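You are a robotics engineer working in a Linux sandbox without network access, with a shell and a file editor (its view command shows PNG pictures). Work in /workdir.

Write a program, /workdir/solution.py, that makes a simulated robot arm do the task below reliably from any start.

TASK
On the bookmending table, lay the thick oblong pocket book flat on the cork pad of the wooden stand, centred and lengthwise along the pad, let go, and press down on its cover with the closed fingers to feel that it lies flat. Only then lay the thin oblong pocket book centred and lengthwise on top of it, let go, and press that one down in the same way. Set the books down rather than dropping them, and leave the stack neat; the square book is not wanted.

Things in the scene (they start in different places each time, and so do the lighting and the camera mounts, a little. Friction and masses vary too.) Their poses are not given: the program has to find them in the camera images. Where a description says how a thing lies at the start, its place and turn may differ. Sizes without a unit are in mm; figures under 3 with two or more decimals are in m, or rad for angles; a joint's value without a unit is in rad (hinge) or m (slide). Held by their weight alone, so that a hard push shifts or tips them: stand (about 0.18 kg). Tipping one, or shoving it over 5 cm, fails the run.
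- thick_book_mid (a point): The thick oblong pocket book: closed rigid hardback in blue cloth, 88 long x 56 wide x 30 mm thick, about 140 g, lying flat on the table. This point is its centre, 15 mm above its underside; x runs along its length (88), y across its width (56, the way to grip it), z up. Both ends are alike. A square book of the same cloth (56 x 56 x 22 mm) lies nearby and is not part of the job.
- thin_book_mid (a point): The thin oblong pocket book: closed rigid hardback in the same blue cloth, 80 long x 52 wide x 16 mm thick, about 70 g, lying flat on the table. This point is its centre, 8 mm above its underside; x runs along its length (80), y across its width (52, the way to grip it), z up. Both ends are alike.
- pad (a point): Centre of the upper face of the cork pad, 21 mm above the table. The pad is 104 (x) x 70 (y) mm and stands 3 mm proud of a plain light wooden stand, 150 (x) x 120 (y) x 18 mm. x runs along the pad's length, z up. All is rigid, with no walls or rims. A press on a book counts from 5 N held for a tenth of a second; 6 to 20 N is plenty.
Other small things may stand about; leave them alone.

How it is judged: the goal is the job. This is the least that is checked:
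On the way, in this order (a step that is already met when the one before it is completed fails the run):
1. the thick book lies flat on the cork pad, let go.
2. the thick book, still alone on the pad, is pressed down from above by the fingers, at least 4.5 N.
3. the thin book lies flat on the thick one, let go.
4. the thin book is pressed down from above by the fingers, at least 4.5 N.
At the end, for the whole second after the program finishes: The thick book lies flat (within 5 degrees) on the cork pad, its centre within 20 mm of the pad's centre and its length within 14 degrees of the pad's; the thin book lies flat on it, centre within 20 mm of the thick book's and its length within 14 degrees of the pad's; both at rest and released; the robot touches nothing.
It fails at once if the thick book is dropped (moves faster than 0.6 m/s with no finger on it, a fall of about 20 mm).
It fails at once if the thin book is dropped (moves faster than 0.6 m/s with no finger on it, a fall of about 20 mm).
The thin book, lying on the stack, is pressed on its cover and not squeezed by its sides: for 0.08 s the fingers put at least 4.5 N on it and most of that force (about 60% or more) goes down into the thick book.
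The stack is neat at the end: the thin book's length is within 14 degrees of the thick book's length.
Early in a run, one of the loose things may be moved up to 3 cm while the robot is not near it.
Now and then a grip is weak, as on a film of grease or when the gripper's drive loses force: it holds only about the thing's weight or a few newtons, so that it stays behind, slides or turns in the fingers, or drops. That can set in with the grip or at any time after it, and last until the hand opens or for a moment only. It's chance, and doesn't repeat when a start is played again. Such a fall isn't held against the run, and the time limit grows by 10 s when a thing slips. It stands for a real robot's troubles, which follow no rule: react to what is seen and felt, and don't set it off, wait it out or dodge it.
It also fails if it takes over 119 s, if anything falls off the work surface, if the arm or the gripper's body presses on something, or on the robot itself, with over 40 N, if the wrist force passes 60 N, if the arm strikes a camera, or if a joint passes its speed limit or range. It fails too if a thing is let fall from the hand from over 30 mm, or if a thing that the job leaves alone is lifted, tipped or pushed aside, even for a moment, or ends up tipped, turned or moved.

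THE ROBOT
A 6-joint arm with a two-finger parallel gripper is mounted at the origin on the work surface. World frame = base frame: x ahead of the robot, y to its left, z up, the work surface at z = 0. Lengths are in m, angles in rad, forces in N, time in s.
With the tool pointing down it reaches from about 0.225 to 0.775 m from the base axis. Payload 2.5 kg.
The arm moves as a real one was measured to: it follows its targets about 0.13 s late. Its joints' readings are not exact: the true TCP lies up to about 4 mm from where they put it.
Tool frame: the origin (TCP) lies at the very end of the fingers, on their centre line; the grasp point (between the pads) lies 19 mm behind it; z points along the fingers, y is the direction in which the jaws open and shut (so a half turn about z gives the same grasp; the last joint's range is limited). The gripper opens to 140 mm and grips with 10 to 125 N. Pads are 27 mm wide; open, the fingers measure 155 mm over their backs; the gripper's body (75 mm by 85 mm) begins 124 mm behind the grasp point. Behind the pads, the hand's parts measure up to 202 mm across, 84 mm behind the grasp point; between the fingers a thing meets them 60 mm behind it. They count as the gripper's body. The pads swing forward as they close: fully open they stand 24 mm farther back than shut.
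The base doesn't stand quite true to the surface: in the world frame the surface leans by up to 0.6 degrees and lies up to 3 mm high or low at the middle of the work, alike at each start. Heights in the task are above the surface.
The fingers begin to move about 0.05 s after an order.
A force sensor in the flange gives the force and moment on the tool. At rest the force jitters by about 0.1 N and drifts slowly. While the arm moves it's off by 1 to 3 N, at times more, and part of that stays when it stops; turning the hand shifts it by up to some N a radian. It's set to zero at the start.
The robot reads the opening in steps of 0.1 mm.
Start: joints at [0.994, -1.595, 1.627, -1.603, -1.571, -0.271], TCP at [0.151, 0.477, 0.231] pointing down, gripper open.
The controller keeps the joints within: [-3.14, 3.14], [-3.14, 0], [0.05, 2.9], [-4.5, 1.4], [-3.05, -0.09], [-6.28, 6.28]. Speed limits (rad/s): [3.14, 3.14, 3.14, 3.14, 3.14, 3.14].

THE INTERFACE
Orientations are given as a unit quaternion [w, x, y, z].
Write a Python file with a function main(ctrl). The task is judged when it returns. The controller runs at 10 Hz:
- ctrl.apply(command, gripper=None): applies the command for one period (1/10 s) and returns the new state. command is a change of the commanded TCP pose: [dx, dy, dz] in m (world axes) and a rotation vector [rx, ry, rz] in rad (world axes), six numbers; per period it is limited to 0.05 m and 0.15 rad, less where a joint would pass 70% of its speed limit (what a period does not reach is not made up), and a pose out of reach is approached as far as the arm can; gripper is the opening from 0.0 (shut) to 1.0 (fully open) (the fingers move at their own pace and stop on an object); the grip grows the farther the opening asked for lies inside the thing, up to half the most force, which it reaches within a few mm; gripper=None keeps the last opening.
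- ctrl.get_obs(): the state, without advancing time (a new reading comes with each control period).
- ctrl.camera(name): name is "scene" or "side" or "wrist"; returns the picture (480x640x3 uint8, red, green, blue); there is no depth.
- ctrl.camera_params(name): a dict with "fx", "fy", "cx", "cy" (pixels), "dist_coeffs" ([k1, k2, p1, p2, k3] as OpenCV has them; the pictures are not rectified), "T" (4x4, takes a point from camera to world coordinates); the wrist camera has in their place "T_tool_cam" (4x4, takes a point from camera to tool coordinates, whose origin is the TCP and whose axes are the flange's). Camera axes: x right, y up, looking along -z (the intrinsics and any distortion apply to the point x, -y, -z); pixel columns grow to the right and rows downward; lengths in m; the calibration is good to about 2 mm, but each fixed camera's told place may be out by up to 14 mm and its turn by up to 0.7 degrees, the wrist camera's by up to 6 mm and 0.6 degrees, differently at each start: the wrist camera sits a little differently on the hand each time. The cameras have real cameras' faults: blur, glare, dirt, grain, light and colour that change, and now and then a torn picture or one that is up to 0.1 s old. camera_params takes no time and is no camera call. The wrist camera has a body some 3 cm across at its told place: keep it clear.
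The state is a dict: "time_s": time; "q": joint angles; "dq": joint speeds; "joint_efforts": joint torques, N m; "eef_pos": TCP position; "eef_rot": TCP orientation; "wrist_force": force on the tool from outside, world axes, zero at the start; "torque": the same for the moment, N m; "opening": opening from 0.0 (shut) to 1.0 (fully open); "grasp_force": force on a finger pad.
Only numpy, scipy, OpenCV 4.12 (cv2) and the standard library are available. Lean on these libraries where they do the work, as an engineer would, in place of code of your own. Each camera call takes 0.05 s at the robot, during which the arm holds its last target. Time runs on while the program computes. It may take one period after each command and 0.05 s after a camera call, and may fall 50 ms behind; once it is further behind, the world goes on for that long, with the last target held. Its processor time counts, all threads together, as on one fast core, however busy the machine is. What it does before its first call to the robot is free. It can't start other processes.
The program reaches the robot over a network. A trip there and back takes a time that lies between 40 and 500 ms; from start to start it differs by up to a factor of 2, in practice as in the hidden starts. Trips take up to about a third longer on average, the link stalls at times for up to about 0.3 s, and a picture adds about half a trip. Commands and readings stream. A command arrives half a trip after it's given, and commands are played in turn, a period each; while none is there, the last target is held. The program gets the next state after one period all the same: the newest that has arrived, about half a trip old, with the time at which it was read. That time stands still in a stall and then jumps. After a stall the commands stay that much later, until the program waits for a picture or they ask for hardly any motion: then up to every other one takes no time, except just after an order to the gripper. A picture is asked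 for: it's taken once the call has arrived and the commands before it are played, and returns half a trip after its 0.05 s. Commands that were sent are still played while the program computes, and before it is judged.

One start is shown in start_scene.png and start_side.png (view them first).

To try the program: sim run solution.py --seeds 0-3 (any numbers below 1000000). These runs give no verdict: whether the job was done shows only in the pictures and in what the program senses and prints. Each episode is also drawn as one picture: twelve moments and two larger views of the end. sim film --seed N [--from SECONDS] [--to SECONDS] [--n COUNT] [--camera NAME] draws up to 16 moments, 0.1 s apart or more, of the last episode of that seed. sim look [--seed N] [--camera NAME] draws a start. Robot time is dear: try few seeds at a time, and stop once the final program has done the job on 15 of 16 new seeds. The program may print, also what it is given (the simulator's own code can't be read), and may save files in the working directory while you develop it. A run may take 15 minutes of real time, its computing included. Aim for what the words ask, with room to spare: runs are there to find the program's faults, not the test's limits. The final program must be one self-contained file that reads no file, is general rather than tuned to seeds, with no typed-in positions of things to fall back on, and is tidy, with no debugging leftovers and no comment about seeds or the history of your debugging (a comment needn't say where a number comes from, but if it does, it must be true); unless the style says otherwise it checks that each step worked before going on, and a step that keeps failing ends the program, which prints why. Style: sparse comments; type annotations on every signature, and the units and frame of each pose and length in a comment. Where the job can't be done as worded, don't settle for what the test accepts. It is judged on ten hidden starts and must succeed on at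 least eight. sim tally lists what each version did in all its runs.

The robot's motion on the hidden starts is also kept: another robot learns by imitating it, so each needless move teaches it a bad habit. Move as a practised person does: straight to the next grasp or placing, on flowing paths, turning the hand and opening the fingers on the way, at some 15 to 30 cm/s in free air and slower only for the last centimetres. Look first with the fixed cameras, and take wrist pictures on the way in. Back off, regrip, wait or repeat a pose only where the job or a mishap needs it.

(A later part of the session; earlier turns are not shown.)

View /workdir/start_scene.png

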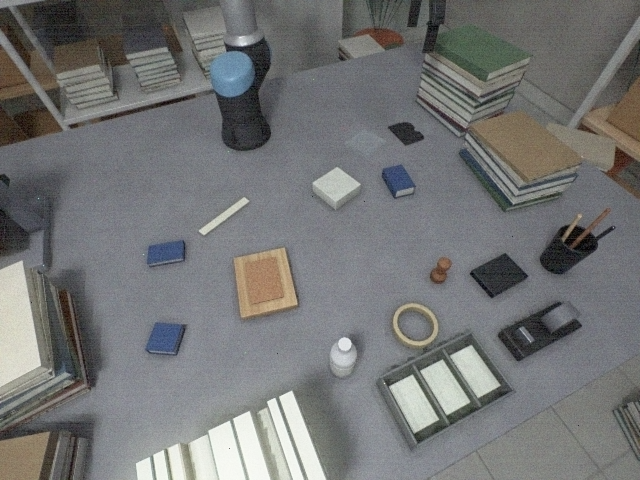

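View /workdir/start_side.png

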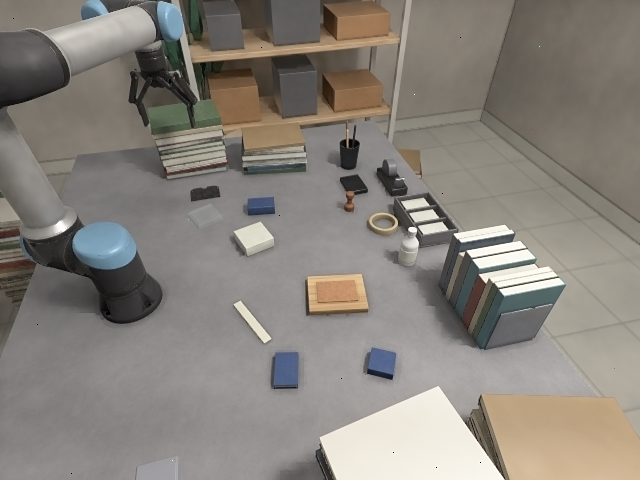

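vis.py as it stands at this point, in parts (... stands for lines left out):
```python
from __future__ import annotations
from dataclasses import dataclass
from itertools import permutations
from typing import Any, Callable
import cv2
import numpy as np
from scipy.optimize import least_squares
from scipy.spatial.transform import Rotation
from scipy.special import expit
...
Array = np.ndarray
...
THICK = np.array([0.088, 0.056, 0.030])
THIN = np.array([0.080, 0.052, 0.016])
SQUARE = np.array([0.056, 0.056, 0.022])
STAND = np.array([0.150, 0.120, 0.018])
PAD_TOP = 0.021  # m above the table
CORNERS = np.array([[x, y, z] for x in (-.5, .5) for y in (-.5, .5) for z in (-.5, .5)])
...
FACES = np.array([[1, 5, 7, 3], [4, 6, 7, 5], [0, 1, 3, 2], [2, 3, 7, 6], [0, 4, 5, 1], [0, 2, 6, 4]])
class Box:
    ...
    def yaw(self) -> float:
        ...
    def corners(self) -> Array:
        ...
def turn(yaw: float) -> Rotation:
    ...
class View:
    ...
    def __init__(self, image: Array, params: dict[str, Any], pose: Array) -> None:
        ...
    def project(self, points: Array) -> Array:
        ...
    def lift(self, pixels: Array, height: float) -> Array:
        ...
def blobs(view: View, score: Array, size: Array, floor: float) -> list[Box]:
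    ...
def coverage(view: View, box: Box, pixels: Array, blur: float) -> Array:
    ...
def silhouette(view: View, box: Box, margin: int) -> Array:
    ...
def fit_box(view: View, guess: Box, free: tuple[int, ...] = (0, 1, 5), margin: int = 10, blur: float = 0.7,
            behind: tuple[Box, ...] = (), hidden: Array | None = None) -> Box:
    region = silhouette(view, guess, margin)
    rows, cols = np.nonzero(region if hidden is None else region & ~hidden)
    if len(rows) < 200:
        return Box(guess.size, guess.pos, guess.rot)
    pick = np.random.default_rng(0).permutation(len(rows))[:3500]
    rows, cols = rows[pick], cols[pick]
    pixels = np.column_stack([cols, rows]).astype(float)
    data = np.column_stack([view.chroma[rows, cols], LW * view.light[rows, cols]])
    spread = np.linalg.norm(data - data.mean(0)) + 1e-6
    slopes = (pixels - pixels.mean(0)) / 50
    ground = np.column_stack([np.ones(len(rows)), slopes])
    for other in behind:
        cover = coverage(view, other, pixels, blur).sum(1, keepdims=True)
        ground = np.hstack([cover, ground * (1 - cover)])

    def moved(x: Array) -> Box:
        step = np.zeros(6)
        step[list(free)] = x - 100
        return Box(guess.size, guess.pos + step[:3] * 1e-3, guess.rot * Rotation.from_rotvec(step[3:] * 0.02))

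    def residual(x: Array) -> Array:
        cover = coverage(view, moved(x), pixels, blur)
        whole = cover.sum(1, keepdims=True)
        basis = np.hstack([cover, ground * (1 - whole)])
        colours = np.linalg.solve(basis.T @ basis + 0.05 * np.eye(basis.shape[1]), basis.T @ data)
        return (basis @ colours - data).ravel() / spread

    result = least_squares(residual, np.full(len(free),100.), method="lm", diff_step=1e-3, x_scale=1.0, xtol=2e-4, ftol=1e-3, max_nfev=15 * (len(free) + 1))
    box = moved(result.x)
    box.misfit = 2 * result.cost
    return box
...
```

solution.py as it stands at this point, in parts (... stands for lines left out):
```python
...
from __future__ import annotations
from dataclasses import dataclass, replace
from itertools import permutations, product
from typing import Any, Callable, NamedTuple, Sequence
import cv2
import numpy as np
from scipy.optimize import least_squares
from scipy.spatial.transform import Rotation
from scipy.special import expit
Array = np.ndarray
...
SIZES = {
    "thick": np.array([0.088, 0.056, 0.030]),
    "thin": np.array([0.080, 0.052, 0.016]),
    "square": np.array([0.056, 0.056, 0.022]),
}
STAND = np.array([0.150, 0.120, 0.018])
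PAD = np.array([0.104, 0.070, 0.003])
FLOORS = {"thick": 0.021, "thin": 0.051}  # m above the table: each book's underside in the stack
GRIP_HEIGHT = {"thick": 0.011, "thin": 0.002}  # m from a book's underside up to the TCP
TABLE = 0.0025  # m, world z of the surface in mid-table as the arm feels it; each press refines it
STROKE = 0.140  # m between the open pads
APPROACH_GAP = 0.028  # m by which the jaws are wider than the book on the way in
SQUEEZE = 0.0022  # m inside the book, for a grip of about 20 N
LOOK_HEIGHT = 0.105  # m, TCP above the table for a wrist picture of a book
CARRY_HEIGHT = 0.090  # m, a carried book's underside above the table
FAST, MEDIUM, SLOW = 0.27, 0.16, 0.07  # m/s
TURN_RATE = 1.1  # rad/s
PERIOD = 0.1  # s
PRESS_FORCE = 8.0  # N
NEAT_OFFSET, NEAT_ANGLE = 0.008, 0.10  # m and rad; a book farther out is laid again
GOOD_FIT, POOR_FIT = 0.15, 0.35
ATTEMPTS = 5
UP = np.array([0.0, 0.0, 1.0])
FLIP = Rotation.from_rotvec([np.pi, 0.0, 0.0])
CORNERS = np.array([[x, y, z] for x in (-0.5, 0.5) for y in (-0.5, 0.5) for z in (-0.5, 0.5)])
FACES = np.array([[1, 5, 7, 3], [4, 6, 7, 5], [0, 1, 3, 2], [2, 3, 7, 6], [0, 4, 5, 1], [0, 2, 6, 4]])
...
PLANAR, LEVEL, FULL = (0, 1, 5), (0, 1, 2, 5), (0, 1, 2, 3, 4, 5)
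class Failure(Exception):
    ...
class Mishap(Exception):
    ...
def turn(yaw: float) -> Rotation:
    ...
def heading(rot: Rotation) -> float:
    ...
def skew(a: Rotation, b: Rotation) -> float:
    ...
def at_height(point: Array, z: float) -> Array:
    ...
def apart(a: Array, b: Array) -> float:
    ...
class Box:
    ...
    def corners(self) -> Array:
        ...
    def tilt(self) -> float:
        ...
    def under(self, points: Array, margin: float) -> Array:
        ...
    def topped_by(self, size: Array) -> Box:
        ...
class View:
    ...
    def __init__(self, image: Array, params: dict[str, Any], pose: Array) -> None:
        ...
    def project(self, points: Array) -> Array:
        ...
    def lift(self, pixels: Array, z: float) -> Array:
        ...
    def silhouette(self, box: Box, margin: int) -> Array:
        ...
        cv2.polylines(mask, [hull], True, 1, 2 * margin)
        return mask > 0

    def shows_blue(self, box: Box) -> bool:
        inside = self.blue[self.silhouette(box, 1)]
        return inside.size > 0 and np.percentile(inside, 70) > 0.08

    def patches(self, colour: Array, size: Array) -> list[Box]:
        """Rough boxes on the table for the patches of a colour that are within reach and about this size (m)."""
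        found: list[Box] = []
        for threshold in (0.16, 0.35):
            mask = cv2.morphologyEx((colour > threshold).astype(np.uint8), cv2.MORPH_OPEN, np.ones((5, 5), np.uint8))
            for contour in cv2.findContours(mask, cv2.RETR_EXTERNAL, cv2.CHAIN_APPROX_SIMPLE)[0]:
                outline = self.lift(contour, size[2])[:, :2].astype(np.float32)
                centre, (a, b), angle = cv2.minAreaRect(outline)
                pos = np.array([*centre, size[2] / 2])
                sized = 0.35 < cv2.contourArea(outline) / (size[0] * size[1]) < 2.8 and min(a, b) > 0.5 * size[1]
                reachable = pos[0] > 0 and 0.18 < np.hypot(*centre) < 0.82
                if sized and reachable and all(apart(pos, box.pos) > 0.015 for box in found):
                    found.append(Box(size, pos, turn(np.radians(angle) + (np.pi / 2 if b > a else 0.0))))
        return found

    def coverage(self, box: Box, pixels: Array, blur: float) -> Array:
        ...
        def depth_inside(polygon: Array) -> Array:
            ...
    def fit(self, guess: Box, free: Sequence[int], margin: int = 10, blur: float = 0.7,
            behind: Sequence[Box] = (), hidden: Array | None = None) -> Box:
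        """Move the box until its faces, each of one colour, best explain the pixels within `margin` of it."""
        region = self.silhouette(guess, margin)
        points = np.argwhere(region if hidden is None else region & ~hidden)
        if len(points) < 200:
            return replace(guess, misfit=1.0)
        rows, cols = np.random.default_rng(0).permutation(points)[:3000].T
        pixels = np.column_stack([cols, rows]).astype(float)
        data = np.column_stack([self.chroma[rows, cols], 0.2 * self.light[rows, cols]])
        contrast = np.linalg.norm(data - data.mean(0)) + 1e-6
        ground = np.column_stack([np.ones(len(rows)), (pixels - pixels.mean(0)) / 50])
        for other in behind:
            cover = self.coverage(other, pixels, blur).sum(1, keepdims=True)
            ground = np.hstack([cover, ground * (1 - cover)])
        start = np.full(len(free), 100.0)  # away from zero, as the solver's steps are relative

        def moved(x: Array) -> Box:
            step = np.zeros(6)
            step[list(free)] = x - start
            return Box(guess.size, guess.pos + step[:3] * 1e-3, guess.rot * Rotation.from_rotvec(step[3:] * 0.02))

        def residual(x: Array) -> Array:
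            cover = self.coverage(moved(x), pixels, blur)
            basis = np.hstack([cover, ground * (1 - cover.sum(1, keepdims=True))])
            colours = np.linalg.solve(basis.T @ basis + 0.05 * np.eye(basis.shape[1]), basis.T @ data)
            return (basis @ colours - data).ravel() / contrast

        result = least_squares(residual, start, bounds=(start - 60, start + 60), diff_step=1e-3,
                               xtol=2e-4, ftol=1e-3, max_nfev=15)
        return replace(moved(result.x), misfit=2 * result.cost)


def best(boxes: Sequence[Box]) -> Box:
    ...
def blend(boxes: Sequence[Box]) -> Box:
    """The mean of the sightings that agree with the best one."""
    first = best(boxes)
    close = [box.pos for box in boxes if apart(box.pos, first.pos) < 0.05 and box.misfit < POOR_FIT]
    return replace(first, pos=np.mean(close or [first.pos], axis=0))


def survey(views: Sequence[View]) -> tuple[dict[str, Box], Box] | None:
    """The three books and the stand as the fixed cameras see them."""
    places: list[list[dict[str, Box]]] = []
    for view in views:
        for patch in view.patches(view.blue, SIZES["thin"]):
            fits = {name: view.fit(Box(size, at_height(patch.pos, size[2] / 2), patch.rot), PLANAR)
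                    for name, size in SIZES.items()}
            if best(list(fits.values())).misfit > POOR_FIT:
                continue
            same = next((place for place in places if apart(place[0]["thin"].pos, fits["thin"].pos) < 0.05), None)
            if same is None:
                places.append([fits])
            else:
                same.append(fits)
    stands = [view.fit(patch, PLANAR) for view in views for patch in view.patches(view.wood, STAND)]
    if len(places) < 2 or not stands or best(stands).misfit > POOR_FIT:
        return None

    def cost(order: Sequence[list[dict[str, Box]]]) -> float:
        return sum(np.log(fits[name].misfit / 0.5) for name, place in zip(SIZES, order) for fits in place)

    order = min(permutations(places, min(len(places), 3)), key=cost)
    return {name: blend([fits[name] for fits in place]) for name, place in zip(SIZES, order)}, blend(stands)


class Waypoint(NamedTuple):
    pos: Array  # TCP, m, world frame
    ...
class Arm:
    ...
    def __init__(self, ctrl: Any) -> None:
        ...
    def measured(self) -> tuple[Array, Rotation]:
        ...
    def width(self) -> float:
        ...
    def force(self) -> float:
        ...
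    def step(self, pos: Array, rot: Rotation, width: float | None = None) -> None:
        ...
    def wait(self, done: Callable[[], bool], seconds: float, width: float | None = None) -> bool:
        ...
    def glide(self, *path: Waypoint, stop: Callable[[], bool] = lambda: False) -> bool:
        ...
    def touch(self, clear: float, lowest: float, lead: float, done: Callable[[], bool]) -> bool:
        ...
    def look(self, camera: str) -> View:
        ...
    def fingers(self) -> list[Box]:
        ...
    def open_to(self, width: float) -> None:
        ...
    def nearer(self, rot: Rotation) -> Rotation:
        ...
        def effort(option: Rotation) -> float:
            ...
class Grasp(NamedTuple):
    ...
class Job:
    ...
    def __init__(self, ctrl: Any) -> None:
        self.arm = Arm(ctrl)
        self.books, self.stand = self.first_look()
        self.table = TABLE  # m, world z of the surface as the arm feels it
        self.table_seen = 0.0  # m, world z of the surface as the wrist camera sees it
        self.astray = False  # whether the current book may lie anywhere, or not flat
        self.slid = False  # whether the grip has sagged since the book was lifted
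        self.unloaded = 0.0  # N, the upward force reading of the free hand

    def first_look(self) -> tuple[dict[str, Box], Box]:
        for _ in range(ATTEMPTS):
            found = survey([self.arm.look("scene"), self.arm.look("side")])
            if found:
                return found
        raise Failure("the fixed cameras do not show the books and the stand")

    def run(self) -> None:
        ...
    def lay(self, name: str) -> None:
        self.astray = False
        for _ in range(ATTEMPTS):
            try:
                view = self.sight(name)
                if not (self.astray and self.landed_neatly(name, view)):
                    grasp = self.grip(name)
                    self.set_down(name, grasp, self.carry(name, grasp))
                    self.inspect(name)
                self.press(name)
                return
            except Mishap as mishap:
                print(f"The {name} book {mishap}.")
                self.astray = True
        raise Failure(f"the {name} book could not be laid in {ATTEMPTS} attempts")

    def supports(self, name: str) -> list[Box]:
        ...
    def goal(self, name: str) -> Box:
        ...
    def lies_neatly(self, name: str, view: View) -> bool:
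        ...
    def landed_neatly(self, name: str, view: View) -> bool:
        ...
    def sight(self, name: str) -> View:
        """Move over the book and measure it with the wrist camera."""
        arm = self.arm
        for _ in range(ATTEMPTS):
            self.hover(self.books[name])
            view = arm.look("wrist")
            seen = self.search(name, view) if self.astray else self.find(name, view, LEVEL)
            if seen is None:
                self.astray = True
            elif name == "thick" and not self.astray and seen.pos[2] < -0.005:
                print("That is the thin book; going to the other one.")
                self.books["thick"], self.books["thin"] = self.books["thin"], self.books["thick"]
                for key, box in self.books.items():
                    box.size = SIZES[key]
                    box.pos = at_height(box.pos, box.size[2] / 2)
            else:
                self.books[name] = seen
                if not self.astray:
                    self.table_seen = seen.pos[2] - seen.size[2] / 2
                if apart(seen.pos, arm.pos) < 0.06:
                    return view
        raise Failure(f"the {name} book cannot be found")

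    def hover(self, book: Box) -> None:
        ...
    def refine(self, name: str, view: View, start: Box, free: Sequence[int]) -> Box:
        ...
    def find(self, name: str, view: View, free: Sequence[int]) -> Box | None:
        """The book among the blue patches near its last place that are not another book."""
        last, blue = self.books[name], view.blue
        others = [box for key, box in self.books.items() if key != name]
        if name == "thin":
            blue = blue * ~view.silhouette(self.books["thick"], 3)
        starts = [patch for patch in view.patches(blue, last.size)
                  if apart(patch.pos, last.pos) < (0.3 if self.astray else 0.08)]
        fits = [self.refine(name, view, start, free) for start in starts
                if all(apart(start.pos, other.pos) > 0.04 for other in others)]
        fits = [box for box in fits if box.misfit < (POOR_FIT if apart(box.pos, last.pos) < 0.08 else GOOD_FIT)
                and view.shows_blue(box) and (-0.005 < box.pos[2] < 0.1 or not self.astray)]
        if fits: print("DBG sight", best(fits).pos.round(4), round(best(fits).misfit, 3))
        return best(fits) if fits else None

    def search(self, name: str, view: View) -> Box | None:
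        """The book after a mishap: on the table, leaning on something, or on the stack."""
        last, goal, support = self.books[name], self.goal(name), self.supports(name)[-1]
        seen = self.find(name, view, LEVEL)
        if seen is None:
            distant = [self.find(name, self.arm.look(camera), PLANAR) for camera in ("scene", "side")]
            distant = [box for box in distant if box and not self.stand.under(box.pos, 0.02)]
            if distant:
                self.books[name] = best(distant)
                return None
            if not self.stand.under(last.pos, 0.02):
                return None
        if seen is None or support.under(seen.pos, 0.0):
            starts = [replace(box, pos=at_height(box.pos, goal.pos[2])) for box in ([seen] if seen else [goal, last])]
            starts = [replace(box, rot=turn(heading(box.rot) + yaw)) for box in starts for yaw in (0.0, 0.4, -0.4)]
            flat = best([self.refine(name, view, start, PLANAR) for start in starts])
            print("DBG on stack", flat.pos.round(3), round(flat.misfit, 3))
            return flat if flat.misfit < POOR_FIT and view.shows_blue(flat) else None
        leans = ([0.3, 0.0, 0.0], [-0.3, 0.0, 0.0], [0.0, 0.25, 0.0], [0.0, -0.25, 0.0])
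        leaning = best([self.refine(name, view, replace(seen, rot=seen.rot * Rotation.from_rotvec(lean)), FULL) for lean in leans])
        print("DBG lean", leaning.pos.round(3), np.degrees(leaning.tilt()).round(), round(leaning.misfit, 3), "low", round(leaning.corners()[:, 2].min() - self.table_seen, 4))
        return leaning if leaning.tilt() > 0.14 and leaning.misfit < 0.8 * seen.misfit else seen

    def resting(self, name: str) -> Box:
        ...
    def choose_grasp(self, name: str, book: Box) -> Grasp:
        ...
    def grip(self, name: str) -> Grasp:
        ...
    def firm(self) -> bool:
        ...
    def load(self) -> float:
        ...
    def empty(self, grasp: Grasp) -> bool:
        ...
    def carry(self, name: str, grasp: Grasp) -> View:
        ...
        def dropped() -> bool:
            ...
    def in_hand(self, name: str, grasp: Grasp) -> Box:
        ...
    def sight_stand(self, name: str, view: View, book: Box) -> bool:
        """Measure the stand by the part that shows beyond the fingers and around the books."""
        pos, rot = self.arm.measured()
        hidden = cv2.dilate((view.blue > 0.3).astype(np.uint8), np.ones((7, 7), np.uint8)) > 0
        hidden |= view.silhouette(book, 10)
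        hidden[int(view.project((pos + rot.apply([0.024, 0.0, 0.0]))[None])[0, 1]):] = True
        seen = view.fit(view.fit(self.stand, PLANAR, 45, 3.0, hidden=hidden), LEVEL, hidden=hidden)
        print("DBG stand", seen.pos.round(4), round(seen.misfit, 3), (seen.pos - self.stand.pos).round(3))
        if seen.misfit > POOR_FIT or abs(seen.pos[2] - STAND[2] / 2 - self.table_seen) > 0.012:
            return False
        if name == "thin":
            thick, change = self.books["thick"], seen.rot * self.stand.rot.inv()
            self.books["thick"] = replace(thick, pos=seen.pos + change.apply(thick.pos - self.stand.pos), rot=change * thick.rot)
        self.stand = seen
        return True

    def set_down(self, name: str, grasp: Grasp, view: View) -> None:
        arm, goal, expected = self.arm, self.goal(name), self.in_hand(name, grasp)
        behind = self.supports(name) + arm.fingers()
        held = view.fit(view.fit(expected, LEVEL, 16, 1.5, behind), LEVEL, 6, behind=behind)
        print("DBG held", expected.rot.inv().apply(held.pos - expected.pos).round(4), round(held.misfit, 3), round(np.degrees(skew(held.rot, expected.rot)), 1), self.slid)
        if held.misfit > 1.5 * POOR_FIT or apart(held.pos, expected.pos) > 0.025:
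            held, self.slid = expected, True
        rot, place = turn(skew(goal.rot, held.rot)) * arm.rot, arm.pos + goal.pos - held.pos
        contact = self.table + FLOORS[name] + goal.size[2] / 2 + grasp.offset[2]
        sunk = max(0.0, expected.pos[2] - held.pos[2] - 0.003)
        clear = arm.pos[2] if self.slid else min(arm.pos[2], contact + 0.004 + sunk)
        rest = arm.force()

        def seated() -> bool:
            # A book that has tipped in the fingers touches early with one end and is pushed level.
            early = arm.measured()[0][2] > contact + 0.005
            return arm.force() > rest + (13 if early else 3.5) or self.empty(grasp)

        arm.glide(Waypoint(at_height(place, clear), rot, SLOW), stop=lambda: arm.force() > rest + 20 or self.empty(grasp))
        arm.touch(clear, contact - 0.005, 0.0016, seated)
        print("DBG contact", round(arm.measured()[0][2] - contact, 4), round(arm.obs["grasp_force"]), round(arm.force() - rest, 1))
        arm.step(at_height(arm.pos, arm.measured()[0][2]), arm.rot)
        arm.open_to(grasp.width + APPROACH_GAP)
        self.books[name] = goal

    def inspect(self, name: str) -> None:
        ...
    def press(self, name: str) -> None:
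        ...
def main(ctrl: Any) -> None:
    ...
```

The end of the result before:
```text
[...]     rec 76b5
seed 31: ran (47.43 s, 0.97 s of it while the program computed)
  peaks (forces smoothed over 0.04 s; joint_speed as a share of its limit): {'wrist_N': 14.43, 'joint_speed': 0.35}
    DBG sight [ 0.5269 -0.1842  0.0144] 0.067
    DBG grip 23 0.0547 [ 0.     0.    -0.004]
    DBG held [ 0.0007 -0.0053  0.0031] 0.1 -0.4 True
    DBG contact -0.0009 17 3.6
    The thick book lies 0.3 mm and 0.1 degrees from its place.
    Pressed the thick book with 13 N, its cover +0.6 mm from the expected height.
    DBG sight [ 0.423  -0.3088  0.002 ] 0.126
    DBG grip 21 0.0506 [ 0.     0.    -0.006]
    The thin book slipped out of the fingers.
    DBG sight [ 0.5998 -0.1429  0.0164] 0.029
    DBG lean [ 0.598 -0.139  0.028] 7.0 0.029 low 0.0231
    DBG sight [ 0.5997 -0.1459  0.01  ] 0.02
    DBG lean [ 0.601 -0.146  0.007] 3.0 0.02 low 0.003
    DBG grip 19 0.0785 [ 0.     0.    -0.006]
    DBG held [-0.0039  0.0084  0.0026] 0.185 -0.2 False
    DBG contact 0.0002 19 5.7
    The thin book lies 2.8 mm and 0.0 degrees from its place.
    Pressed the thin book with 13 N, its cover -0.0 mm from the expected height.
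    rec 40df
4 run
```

```bash
cd /workdir; cat > sheet2.py <<'E'
import pickle,sys,numpy as np,cv2
t=[]
for k in sys.argv[1:]:
    k,ix=k.split(':'); log,pics=pickle.load(open(f'data/r{k}.pkl','rb')); w=[p for p in pics if p[0]=='wrist']
    t+=[w[int(i)][1][...,::-1] for i in ix.split(',')]
t+=[np.zeros_like(t[0])]*(-len(t)%3)
cv2.imwrite('pics/o.png',np.vstack([np.hstack(t[i:i+3]) for i in range(0,len(t),3)]))
E
python3 sheet2.py c7da:1,2 91c3:1,3 086a:3,4,6 4ba4:1,2,3,4 40df:3
```

View /workdir/pics/o.png

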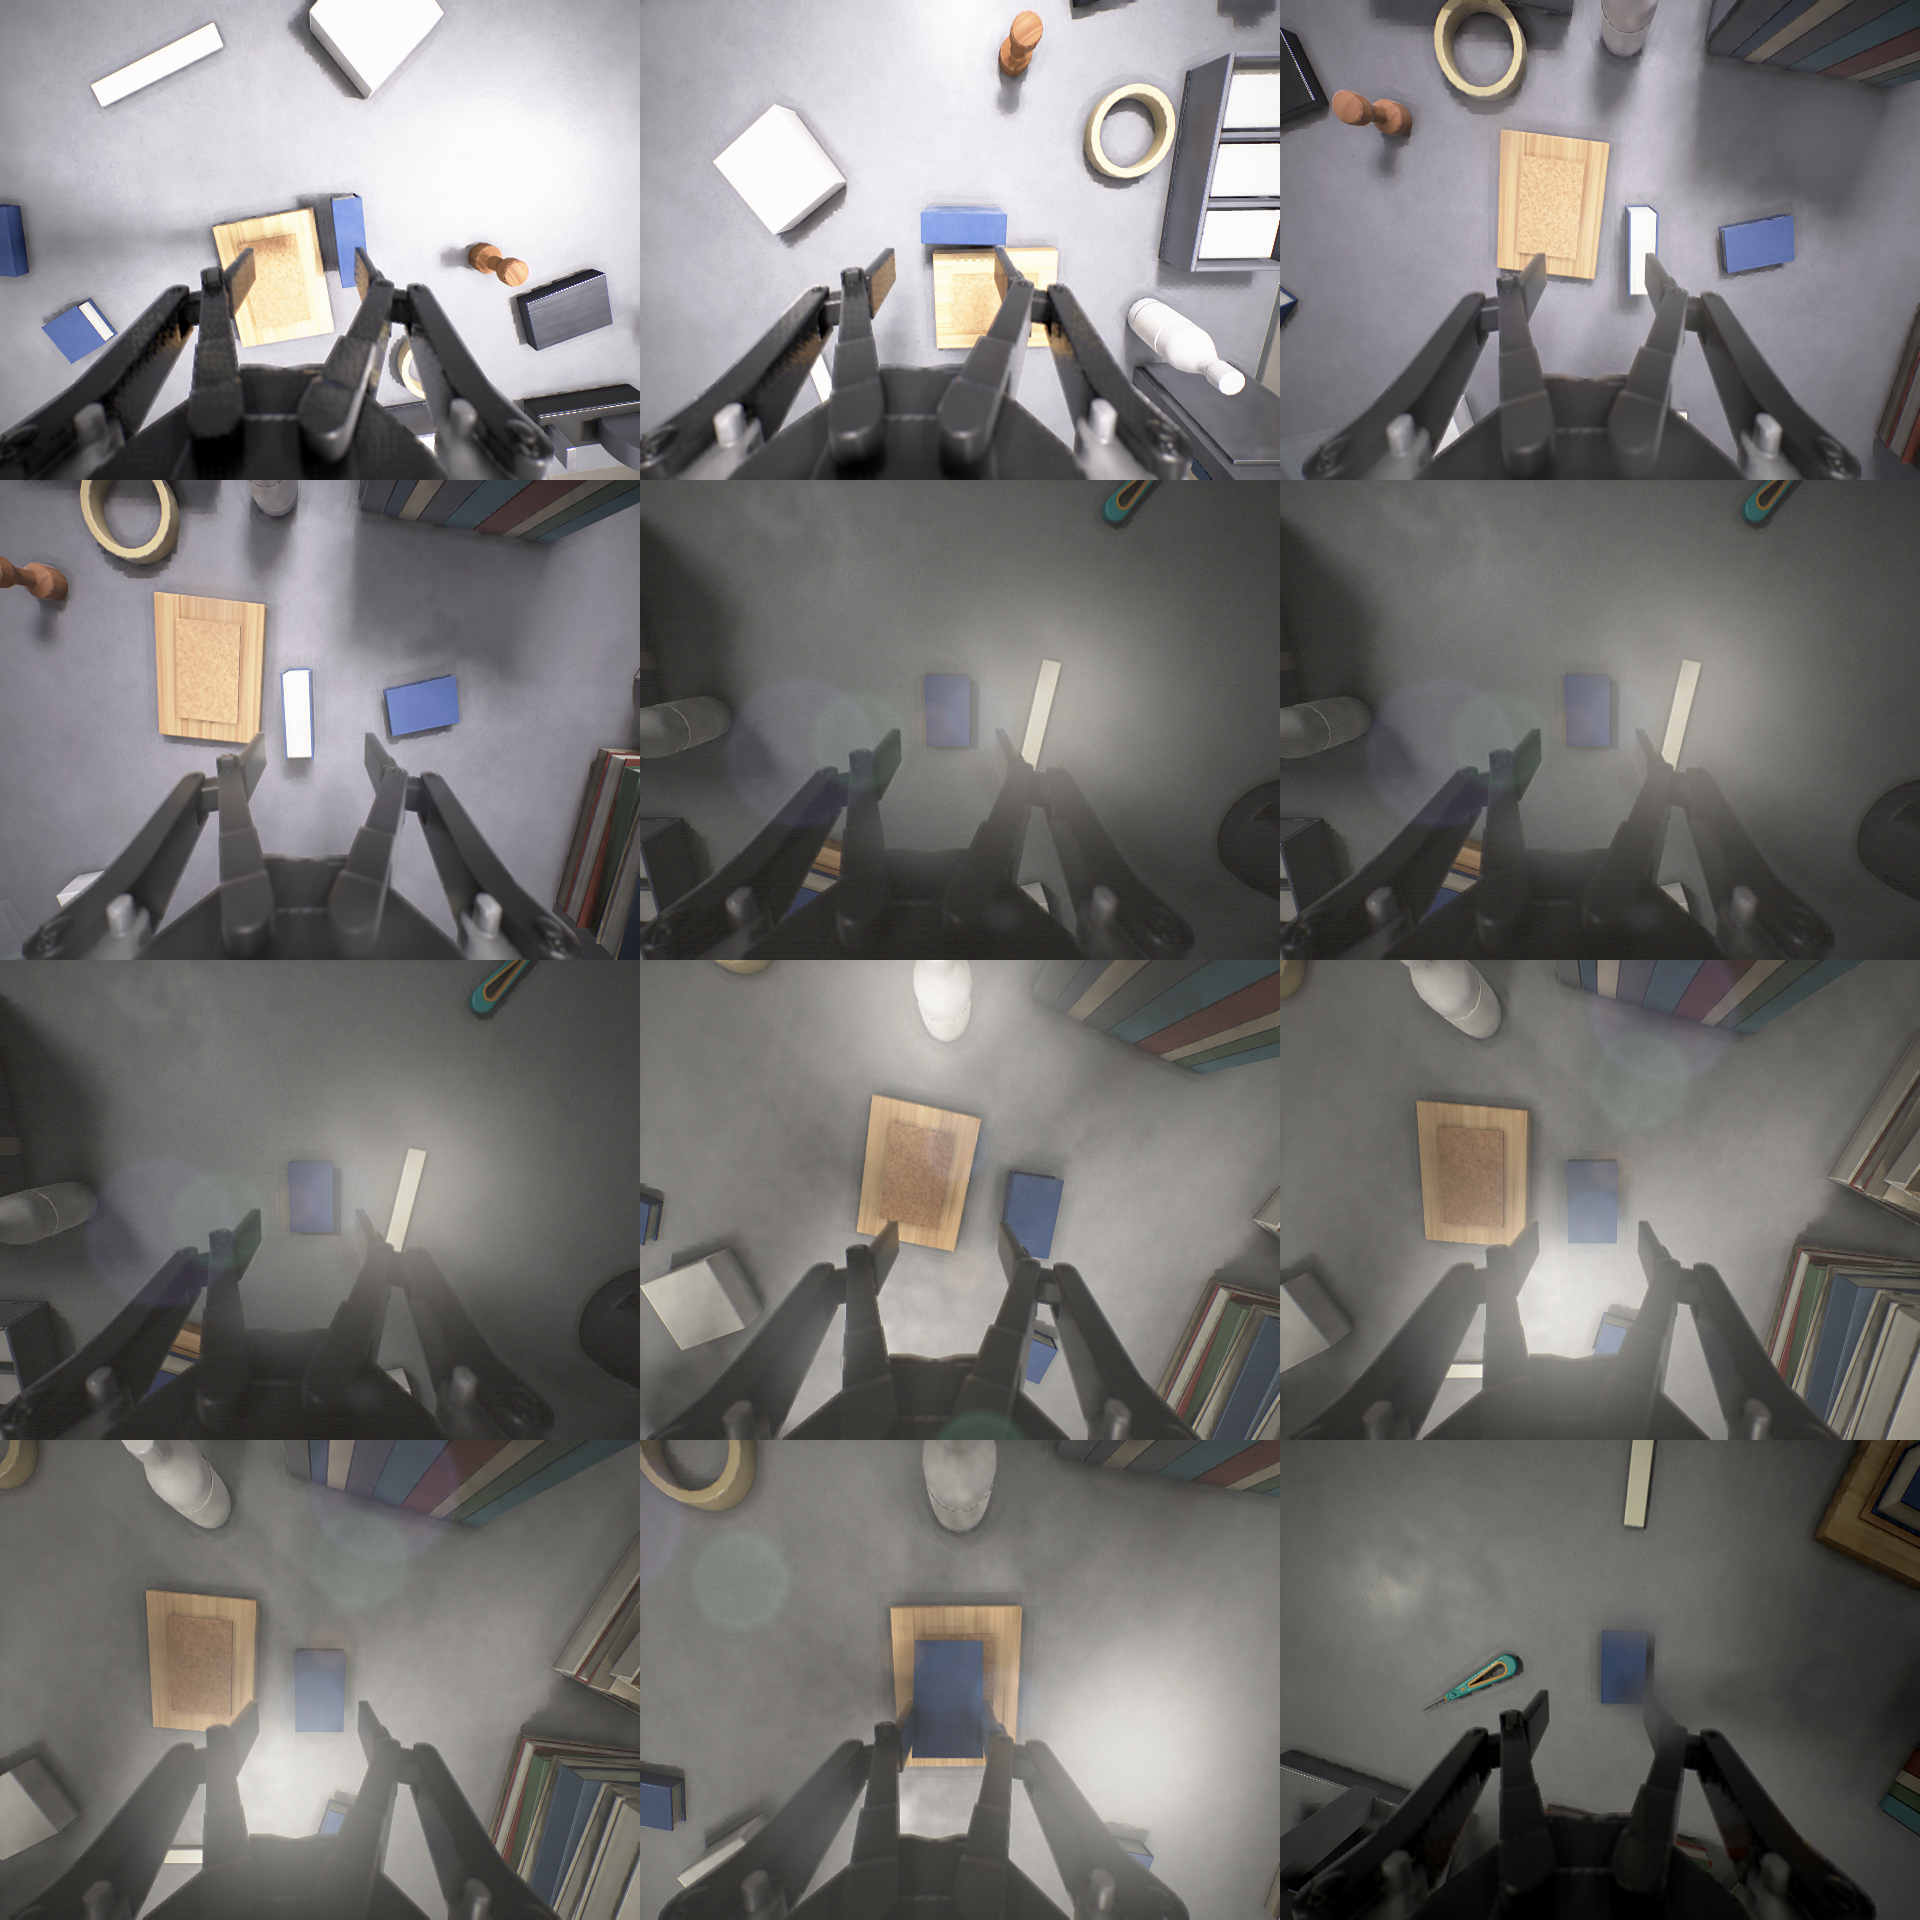

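```bash
cd /workdir; cp solution.py old.py; python3 - <<'E'
s=open('solution.py').read()
def rep(a,b):
    global s
    assert s.count(a)==1,a
    s=s.replace(a,b)
rep('''        ground = np.column_stack([np.ones(len(rows)), (pixels - pixels.mean(0)) / 50])
''','''        slopes = (pixels - pixels.mean(0)) / 50
        ground = np.column_stack([np.ones(len(rows)), slopes])
''')
rep('''            basis = np.hstack([cover, ground * (1 - cover.sum(1, keepdims=True))])
''','''            whole = cover.sum(1, keepdims=True)
            basis = np.hstack([cover, slopes * whole, ground * (1 - whole)])
''')
rep('each of one colour','each evenly shaded')
rep('def patches(self, colour: Array, size: Array)','def patches(self, colour: Array, size: Array, faintest: float)')
rep('for threshold in (0.16, 0.35):','for threshold in (0.16, 0.35, *np.arange(0.12, faintest, -0.03)):')
rep('np.percentile(inside, 70) > 0.08','np.percentile(inside, 70) > 0.05')
rep('def survey(views: Sequence[View])','def survey(views: Sequence[View], faintest: float)')
rep('view.patches(view.blue, SIZES["thin"])','view.patches(view.blue, SIZES["thin"], faintest)')
rep('view.patches(view.wood, STAND)','view.patches(view.wood, STAND, faintest)')
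rep('len(places) < 2','len(places) < len(SIZES)')
rep('min(len(places), 3)','len(SIZES)')
rep('''        for _ in range(ATTEMPTS):
            found = survey([self.arm.look("scene"), self.arm.look("side")])''','''        for faintest in (0.11, 0.08, 0.05, 0.05):
            found = survey([self.arm.look("scene"), self.arm.look("side")], faintest)''')
rep('''view.patches(blue, last.size)
                  if apart(patch.pos, last.pos) < (0.3 if self.astray else 0.08)]
''','''view.patches(blue, last.size, 0.05)
                  if apart(patch.pos, last.pos) < (0.3 if self.astray else 0.08)]
        if not starts and not self.stand.under(last.pos, 0.0):
            starts = [Box(last.size, at_height(last.pos, last.size[2] / 2), turn(heading(last.rot)))]
''')
rep('seen.pos[2] < -0.005','seen.pos[2] < -0.009')
rep('(-0.005 < box.pos[2] < 0.1','(-0.009 < box.pos[2] < 0.1')
rep('''                if not self.astray:
                    self.table_seen''','''                if name == "thick" and not self.astray:
                    self.table_seen''')
rep('self.table_seen = 0.0 ','self.table_seen = TABLE ')
rep('''        seen = view.fit(view.fit(self.stand, PLANAR, 45, 3.0, hidden=hidden), LEVEL, hidden=hidden)
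''','''        rough = view.fit(self.stand, PLANAR, 45, 3.0, hidden=hidden)
        seen = view.fit(rough, LEVEL, hidden=hidden | view.silhouette(rough.topped_by(PAD), 2))
''')
rep('abs(seen.pos[2] - STAND[2] / 2 - self.table_seen) > 0.012','abs(seen.pos[2] - STAND[2] / 2 - TABLE) > 0.016')
rep('''        self.stand = seen
''','''        self.stand, self.table_seen = seen, seen.pos[2] - STAND[2] / 2
''')
rep('held.pos[2] - 0.003)','held.pos[2] - 0.001)')
rep('''        leans = (''','''        props = [self.stand] + [box for key, box in self.books.items() if key != name]
        if not any(prop.under(seen.corners(), 0.004).any() for prop in props):
            return seen
        leans = (''')
rep('''        return leaning if leaning.tilt() > 0.14 and leaning.misfit < 0.8 * seen.misfit else seen''','''        grounded = leaning.corners()[:, 2].min() > self.table_seen - 0.008
        return leaning if grounded and leaning.tilt() > 0.14 and leaning.misfit < 0.9 * seen.misfit else seen''')
rep('book cannot be found"','book cannot be found lying on a cover"')
open('solution.py','w').write(s)
E
cat > dev5.py <<'E'
import pickle,glob,numpy as np,time,io,contextlib,old,solution as S
from scipy.spatial.transform import Rotation as R
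np.set_printoptions(precision=1,suppress=True,linewidth=200)
class C:
    def __init__(s,o): s.o=o
    def get_obs(s): return s.o
for f in sorted(glob.glob('data/r*.pkl')):
    log,pics=pickle.load(open(f,'rb')); out=[]
    for M in (old,S):
        t=time.process_time()
        vs=[M.View(p[1],p[2],p[2]['T']) for p in pics[:2]]
        books,stand=M.survey(vs,*([0.11] if M is S else [])); t=time.process_time()-t
        J=M.Job.__new__(M.Job); J.books,J.stand=books,stand; J.astray=False; J.table=J.table_seen=.0025; r=[]
        done=set()
        for p in pics[2:]:
            if p[0]!='wrist': continue
            o=p[3]; J.arm=M.Arm(C(o)); T=np.eye(4); T[:3,3]=o['eef_pos']; T[:3,:3]=J.arm.rot.as_matrix()
            v=M.View(p[1],p[2],T@p[2]['T_tool_cam'])
            with contextlib.redirect_stdout(io.StringIO()) as so:
              for n in ('thick','thin'):
                if n not in done and o['eef_pos'][2]>.1 and M.apart(o['eef_pos'],books[n].pos)<.03:
                    b=J.find(n,v,M.LEVEL); done.add(n); r.append('%s %s'%(n,b and '%.1f/%.3f'%((b.pos[2]-b.size[2]/2)*1e3,b.misfit)))
              if 's' not in done and o['grasp_force']>5 and o['opening']<.45:
                g=M.Box(M.SIZES['thick'],o['eef_pos']+[0,0,.005],J.arm.rot*M.FLIP); J.sight_stand('thick',v,g); done.add('s'); r.append(so.getvalue().split('DBG')[-1].strip().split(']')[1][:6]+' z%.1f'%(J.stand.pos[2]*1e3-9))
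        out.append(' '.join(r)+' t%.2f'%t)
    print(f[6:10],' | '.join(out))
E
OMP_NUM_THREADS=1 python3 dev5.py
```

```text
086a thick -0.1/0.026  0.051 z-1.8 thin None t0.38 | thick 0.0/0.025  0.043 z-1.8 thin -1.7/0.081 t0.54
116c thick 8.7/0.032  0.208 z6.7 thin 4.8/0.013 t0.30 | thick 8.7/0.030  0.123 z6.8 thin 4.9/0.013 t0.43
21e5 thick 6.2/0.020 thin 1.3/0.032  0.02  z4.7 t0.28 | thick 6.5/0.015 thin 1.4/0.027  0.016 z4.5 t0.42
2f9a thick 6.6/0.030  0.088 z2.2 thin 6.7/0.024 t0.27 | thick 6.5/0.029  0.043 z2.4 thin 6.7/0.024 t0.40
3b7a thick 4.3/0.016 thin 5.6/0.049  0.115 z2.5 t0.29 | thick 4.3/0.015 thin 5.9/0.034  0.059 z2.6 t0.41
3e3c thick 2.3/0.018  0.028 z2.9 thin 3.5/0.026 t0.27 | thick 2.3/0.018  0.019 z3.1 thin 3.8/0.022 t0.43
3f61 thick 0.5/0.018  0.025 z-2.1 thin -2.8/0.015 t0.29 | thick 0.3/0.016  0.021 z-1.9 thin -3.0/0.014 t0.45
40df thick -0.6/0.067  0.09  z1.5 thin -6.0/0.126 t0.26 | thick 1.8/0.024  0.037 z1.2 thin -3.1/0.096 t0.34
42f9 thick 4.7/0.029  0.121 z2.1 thin 5.1/0.024 t0.35 | thick 4.7/0.028  0.07  z2.2 thin 5.1/0.024 t0.39
4ba4 thick 6.1/0.032  0.109 z3.4 thin 3.8/0.037 t0.24 | thick 6.5/0.029  0.052 z3.3 thin 3.8/0.031 t0.37
64db thick 5.8/0.068  0.104 z-1.9 thin 3.3/0.070 t0.31 | thick 5.7/0.070  0.147 z1.7 thin 4.3/0.063 t0.40
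76b5 thick -1.6/0.029  0.045 z-2.1 thin -1.5/0.045 t0.25 | thick -1.7/0.028  0.041 z-1.8 thin -0.9/0.038 t0.38
91c3 thick 0.8/0.014 t0.22 | thick 0.8/0.013 t0.34
93a7 thick 8.2/0.058  0.026 z4.7 thin 3.2/0.011 t0.23 | thick 8.4/0.054  0.023 z4.9 thin 3.3/0.011 t0.36
a211 thick -0.4/0.020  0.038 z-0.1 thin 3.1/0.014 t0.33 | thick -0.3/0.016  0.236 z-0.6 thin 4.4/0.012 t0.43
a35d thick 0.7/0.017  0.036 z-0.6 thin -1.8/0.026 t0.24 | thick 0.7/0.016  0.014 z-0.7 thin -1.8/0.024 t0.39
b5a0 thick 9.4/0.067  0.111 z4.0 thin 5.4/0.017 t0.37 | thick 9.2/0.057  0.038 z4.4 thin 5.6/0.013 t0.45
c7da thick 2.5/0.034 t0.30 | thick 2.7/0.031 t0.45
cf4f thick 6.2/0.026  0.129 z1.2 thin 4.9/0.049 t0.31 | thick 5.1/0.024  0.032 z2.2 thin 5.0/0.032 t0.44
d488 thick 0.9/0.020  0.126 z1.0 thin 3.2/0.015 t0.34 | thick 0.8/0.019  0.032 z1.9 thin 3.3/0.014 t0.51
db25 thick 3.7/0.025  0.145 z2.9 thin 2.2/0.027 t0.35 | thick 3.7/0.025  0.092 z2.6 thin 2.0/0.027 t0.49
dd46 thick -0.9/0.019  0.113 z-3.9 thin -0.6/0.028 t0.40 | thick -0.9/0.018  0.033 z-4.3 thin -0.6/0.027 t0.45
f59f thick 7.5/0.023  0.043 z3.4 thin 5.0/0.034 t0.33 | thick 7.7/0.018  0.034 z3.5 thin 4.0/0.016 t0.47
fa13 thick 2.0/0.017  0.023 z-0.1 thin 0.8/0.017 t0.33 | thick 1.8/0.015  0.012 z-0.3 thin 0.7/0.017 t0.40
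fb28 thick 4.5/0.019  0.145 z0.3 thin 9.2/0.024 t0.31 | thick 4.6/0.019  0.037 z2.2 thin 9.2/0.024 t0.42
fbcb thick 4.0/0.022 thin 5.8/0.037  0.029 z2.6 t0.31 | thick 4.2/0.019 thin 5.1/0.026  0.022 z2.8 t0.46
```

```bash
cd /workdir; cat > shift.py <<'E'

_fl=Job.first_look
def _f(self):
    books,stand=_fl(self)
    r=np.random.default_rng(_z.crc32(self.arm.ctrl.pics[0][1].tobytes()))
    for n,b in (('stand',stand),('thick',books['thick']),('thin',books['thin'])):
        a=r.uniform(0,6.28) if n!='stand' else r.choice([0,np.pi])+r.uniform(-.6,.6)
        b.pos=b.pos+.03*np.array([np.cos(a),np.sin(a),0]); b.rot=turn(r.uniform(-.15,.15))*b.rot
    return books,stand
Job.first_look=_f
E
cat solution.py wrap.py shift.py > dev_shift.py; sim run dev_shift.py --seeds 32-39 | cut -c1-170 | grep -v -e drawn -e printed -e 'DBG grip'
```

```text
seed 32: ran (52.08 s, 2.8 s of it while the program computed)
  peaks (forces smoothed over 0.04 s; joint_speed as a share of its limit): {'wrist_N': 15.58, 'joint_speed': 0.3}
    DBG sight [ 0.6155 -0.248   0.0208] 0.038
    The thick book slipped out of the fingers.
    DBG sight [ 0.6132 -0.2484  0.0205] 0.015
    DBG stand [ 0.5914  0.0136 -0.0401] 0.027 [ 0.04  -0.039 -0.049]
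    DBG stand [ 0.5882  0.0195 -0.0221] 0.027 [ 0.037 -0.033 -0.031]
    DBG stand [ 0.5901  0.0156 -0.0338] 0.028 [ 0.039 -0.037 -0.043]
    DBG held [ 0.      0.0005 -0.0048] 0.182 -0.1 True
    DBG contact 0.0032 21 3.9
    DBG stand [ 0.5854  0.0239 -0.0103] 0.024 [ 0.034 -0.028 -0.019]
    The thick book lies 2.4 mm and 0.2 degrees from its place.
    Pressed the thick book with 16 N, its cover -0.3 mm from the expected height.
    DBG sight [ 0.463  -0.3415  0.014 ] 0.022
    DBG stand [0.5828 0.0307 0.013 ] 0.061 [ 0.031 -0.021  0.004]
    DBG held [ 0.0093 -0.0002  0.0164] 0.308 2.2 False
    DBG contact -0.0011 21 4.0
    DBG stand [0.5839 0.0283 0.0035] 0.057 [ 0.001 -0.002 -0.01 ]
    The thin book lies 22.8 mm and 9.3 degrees from its place.
    The thin book does not lie neatly.
    DBG sight [0.5145 0.063  0.008 ] 0.233
    DBG sight [0.5617 0.1033 0.008 ] 0.18
    DBG on stack [0.592 0.05  0.054] 0.351
    DBG sight [0.5145 0.063  0.008 ] 0.233
    DBG sight [0.5617 0.1033 0.008 ] 0.179
    DBG on stack [0.593 0.049 0.054] 0.353
    DBG sight [0.5145 0.063  0.008 ] 0.233
    DBG sight [0.5617 0.1034 0.008 ] 0.178
    DBG on stack [0.592 0.049 0.054] 0.353
    DBG sight [0.5145 0.063  0.008 ] 0.233
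    DBG sight [0.5617 0.1027 0.008 ] 0.182
    DBG on stack [0.593 0.049 0.054] 0.355
    DBG sight [0.5145 0.063  0.008 ] 0.234
    DBG sight [0.5615 0.1026 0.008 ] 0.198
    DBG on stack [0.593 0.049 0.054] 0.355
    Stopped: the thin book cannot be found lying on a cover.
    rec cf99
seed 33: ran (35.55 s, 0.72 s of it while the program computed)
  peaks (forces smoothed over 0.04 s; joint_speed as a share of its limit): {'wrist_N': 14.44, 'joint_speed': 0.42}
    DBG sight [ 0.5835 -0.2766  0.0171] 0.014
    DBG stand [0.5475 0.1329 0.009 ] 0.036 [ 0.038 -0.002  0.   ]
    DBG held [-0.0005 -0.0004  0.0026] 0.074 -0.7 False
    DBG contact -0.003 24 3.7
    DBG stand [0.5476 0.1326 0.0096] 0.081 [ 0.    -0.     0.001]
    The thick book lies 1.0 mm and 0.2 degrees from its place.
    Pressed the thick book with 14 N, its cover -0.6 mm from the expected height.
    DBG sight [ 0.4861 -0.2412  0.0064] 0.02
    DBG stand [0.5483 0.1324 0.0094] 0.051 [ 0.001 -0.    -0.   ]
    DBG held [ 0.     -0.0003 -0.0004] 0.126 -0.4 False
    DBG contact -0.001 21 4.7
    DBG stand [0.5481 0.1328 0.0098] 0.078 [-0.  0.  0.]
    The thin book lies 1.6 mm and 0.1 degrees from its place.
    Pressed the thin book with 13 N, its cover +0.0 mm from the expected height.
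    rec fc1d
seed 34: ran (46.48 s, 1.07 s of it while the program computed)
  peaks (forces smoothed over 0.04 s; joint_speed as a share of its limit): {'wrist_N': 15.46, 'joint_speed': 0.5}
    DBG sight [ 0.3934 -0.2312  0.0163] 0.02
    DBG stand [0.6225 0.001  0.0114] 0.202 [-0.02  -0.003  0.002]
    DBG held [0.0006 0.0011 0.0001] 0.182 0.3 False
    DBG contact 0.0003 23 3.8
    DBG stand [0.6101 0.0007 0.0119] 0.037 [-0.012 -0.     0.   ]
    The thick book lies 12.7 mm and 0.7 degrees from its place.
    The thick book does not lie neatly.
    DBG sight [0.6254 0.0018 0.0445] 0.031
    DBG on stack [0.623 0.001 0.039] 0.03
    DBG stand [0.6101 0.0007 0.0125] 0.038 [ 0.    -0.     0.001]
    The thick book lies 12.8 mm and 0.9 degrees from its place.
    DBG stand [6.088e-01 6.000e-04 1.170e-02] 0.052 [-0.001 -0.    -0.001]
    DBG held [ 0.0003  0.0014 -0.0004] 0.094 0.1 False
    DBG contact 0.0003 23 7.7
    DBG stand [6.099e-01 6.000e-04 1.200e-02] 0.047 [ 0.001 -0.     0.   ]
    The thick book lies 0.6 mm and 0.3 degrees from its place.
    Pressed the thick book with 14 N, its cover +0.2 mm from the expected height.
    DBG sight [0.3465 0.3801 0.0117] 0.016
    DBG stand [6.104e-01 5.000e-04 1.200e-02] 0.048 [ 0. -0. -0.]
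    DBG held [-0.0012  0.0013 -0.0037] 0.124 0.0 False
    DBG contact 0.003 19 4.5
    DBG stand [6.097e-01 4.000e-04 1.190e-02] 0.047 [-0.001 -0.    -0.   ]
    The thin book lies 1.4 mm and 0.0 degrees from its place.
    Pressed the thin book with 13 N, its cover +0.0 mm from the expected height.
    rec d43e
seed 35: ran (43.38 s, 0.93 s of it while the program computed)
  peaks (forces smoothed over 0.04 s; joint_speed as a share of its limit): {'wrist_N': 21.29, 'joint_speed': 0.19}
    DBG sight [0.517  0.1869 0.0125] 0.041
    DBG stand [ 0.4912 -0.0696  0.0189] 0.218 [-0.03   0.041  0.01 ]
    DBG held [-0.0004 -0.0013 -0.0143] 0.108 -0.1 False
    DBG contact 0.0014 22 5.3
    DBG stand [ 0.4792 -0.0686  0.0073] 0.052 [-0.012  0.001 -0.012]
    The thick book lies 12.5 mm and 1.4 degrees from its place.
    The thick book does not lie neatly.
    DBG sight [ 0.4921 -0.0689  0.0351] 0.021
    DBG on stack [ 0.492 -0.069  0.034] 0.021
    DBG stand [ 0.4794 -0.0684  0.0071] 0.055 [ 0.  0. -0.]
    The thick book lies 12.3 mm and 1.5 degrees from its place.
    DBG stand [ 0.4791 -0.0686  0.0059] 0.061 [-0.    -0.    -0.001]
    DBG held [-0.     -0.0015  0.0004] 0.097 -0.2 False
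    DBG contact 0.0002 23 8.6
    DBG stand [ 0.4795 -0.069   0.0065] 0.057 [ 0.    -0.     0.001]
    The thick book lies 0.5 mm and 0.0 degrees from its place.
    Pressed the thick book with 17 N, its cover -0.0 mm from the expected height.
    DBG sight [ 0.4746 -0.3491  0.0085] 0.033
    DBG stand [ 0.4799 -0.069   0.0066] 0.071 [ 0. -0.  0.]
    DBG held [-0.0023 -0.0014 -0.001 ] 0.138 -0.6 False
    DBG contact -0.001 21 4.5
    DBG stand [ 0.4806 -0.0688  0.0068] 0.059 [0.001 0.    0.   ]
    The thin book lies 0.9 mm and 0.1 degrees from its place.
    Pressed the thin book with 18 N, its cover +0.1 mm from the expected height.
    rec 134e
seed 36: ran (36.92 s, 0.89 s of it while the program computed)
  peaks (forces smoothed over 0.04 s; joint_speed as a share of its limit): {'wrist_N': 19.32, 'joint_speed': 0.29}
    DBG sight [ 0.54   -0.3185  0.0138] 0.022
    DBG stand [0.5133 0.0419 0.0068] 0.015 [-0.017 -0.026 -0.002]
    DBG held [-0.0006 -0.0026  0.0022] 0.07 -0.3 False
    DBG contact -0.0015 23 6.8
    DBG stand [0.5133 0.0419 0.0079] 0.023 [-0.     0.     0.001]
    The thick book lies 0.6 mm and 0.5 degrees from its place.
    Pressed the thick book with 12 N, its cover -0.4 mm from the expected height.
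    DBG sight [0.5639 0.3228 0.0115] 0.017
    DBG stand [0.5135 0.042  0.0076] 0.026 [ 0.  0. -0.]
    DBG held [-0.0032 -0.0025 -0.0038] 0.095 -0.0 False
    DBG contact 0.0013 20 3.7
    DBG stand [0.5143 0.042  0.0076] 0.022 [ 0.001  0.    -0.   ]
    The thin book lies 1.2 mm and 0.3 degrees from its place.
    Pressed the thin book with 16 N, its cover +0.0 mm from the expected height.
    rec c65b
seed 37: ran (42.53 s, 1.16 s of it while the program computed)
  peaks (forces smoothed over 0.04 s; joint_speed as a share of its limit): {'wrist_N': 15.33, 'joint_speed': 0.27}
    DBG sight [ 0.4921 -0.3674  0.0134] 0.021
    DBG stand [0.5853 0.09   0.0063] 0.199 [-0.02  -0.002 -0.003]
    DBG held [-0.0004 -0.0007  0.0019] 0.203 0.1 False
    DBG contact -0.0015 23 3.8
    DBG stand [0.5737 0.0878 0.0064] 0.06 [-0.012 -0.002  0.   ]
    The thick book lies 11.8 mm and 0.3 degrees from its place.
    The thick book does not lie neatly.
    DBG sight [0.5861 0.0901 0.035 ] 0.034
    DBG on stack [0.585 0.09  0.033] 0.035
    DBG stand [0.574  0.0879 0.0065] 0.046 [0. 0. 0.]
    The thick book lies 11.7 mm and 0.4 degrees from its place.
    DBG stand [0.572  0.0874 0.0063] 0.083 [-0.002 -0.001 -0.   ]
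    DBG held [-0.0004  0.0007 -0.0008] 0.172 -0.0 False
    DBG contact 0.0002 23 5.9
    DBG stand [0.572  0.0869 0.0064] 0.097 [ 0. -0.  0.]
    The thick book lies 0.9 mm and 0.5 degrees from its place.
    Pressed the thick book with 15 N, its cover -0.4 mm from the expected height.
    DBG sight [0.401  0.3545 0.0035] 0.025
    DBG stand [0.5724 0.0873 0.0064] 0.108 [ 0.  0. -0.]
    DBG held [-0.0006  0.0007 -0.0035] 0.203 -0.0 False
    DBG contact 0.0022 20 6.9
    DBG stand [0.5733 0.0876 0.0064] 0.075 [ 0.001  0.    -0.   ]
    The thin book lies 0.7 mm and 0.0 degrees from its place.
    Pressed the thin book with 13 N, its cover +0.0 mm from the expected height.
    rec a7f6
seed 38: ran (30.84 s, 0.62 s of it while the program computed)
  peaks (forces smoothed over 0.04 s; joint_speed as a share of its limit): {'wrist_N': 22.34, 'joint_speed': 0.32}
    DBG sight [0.4894 0.3531 0.0159] 0.019
    DBG stand [ 0.4364 -0.1013  0.012 ] 0.016 [ 0.028 -0.018  0.003]
    DBG held [ 0.0004 -0.0015 -0.0009] 0.088 -0.2 False
    DBG contact 0.0021 22 5.7
    DBG stand [ 0.4367 -0.1009  0.0123] 0.024 [0. 0. 0.]
    The thick book lies 0.4 mm and 0.1 degrees from its place.
    Pressed the thick book with 18 N, its cover +0.1 mm from the expected height.
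    DBG sight [ 0.5896 -0.346   0.0113] 0.039
    DBG stand [ 0.4374 -0.1011  0.0121] 0.018 [ 0.001 -0.    -0.   ]
    DBG held [-0.     -0.0014  0.0016] 0.156 -0.5 False
    DBG contact -0.0015 22 6.3
    DBG stand [ 0.4368 -0.1011  0.0123] 0.021 [-0.001 -0.     0.   ]
    The thin book lies 1.2 mm and 0.2 degrees from its place.
    Pressed the thin book with 18 N, its cover +0.1 mm from the expected height.
    rec 92b4
seed 39: ran (32.62 s, 0.64 s of it while the program computed)
  peaks (forces smoothed over 0.04 s; joint_speed as a share of its limit): {'wrist_N': 17.89, 'joint_speed': 0.49}
    DBG sight [ 0.4865 -0.3717  0.0194] 0.032
    DBG stand [ 0.5236 -0.0694  0.0101] 0.014 [-0.018  0.     0.001]
    DBG held [-0.0007 -0.0029  0.002 ] 0.084 -0.2 False
    DBG contact -0.0009 23 4.2
    DBG stand [ 0.5242 -0.0693  0.0102] 0.015 [0.001 0.    0.   ]
    The thick book lies 0.3 mm and 0.1 degrees from its place.
    Pressed the thick book with 16 N, its cover +0.2 mm from the expected height.
    DBG sight [ 0.6058 -0.2177  0.0099] 0.016
    DBG stand [ 0.5234 -0.0692  0.0101] 0.018 [-0.001  0.    -0.   ]
    DBG held [-0.0007 -0.003  -0.0012] 0.108 -0.2 False
    DBG contact -0.0008 21 6.4
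    DBG stand [ 0.5234 -0.0692  0.0101] 0.02 [-0. -0.  0.]
    The thin book lies 1.5 mm and 0.8 degrees from its place.
    Pressed the thin book with 17 N, its cover -0.0 mm from the expected height.
    rec 6372
8 run
```

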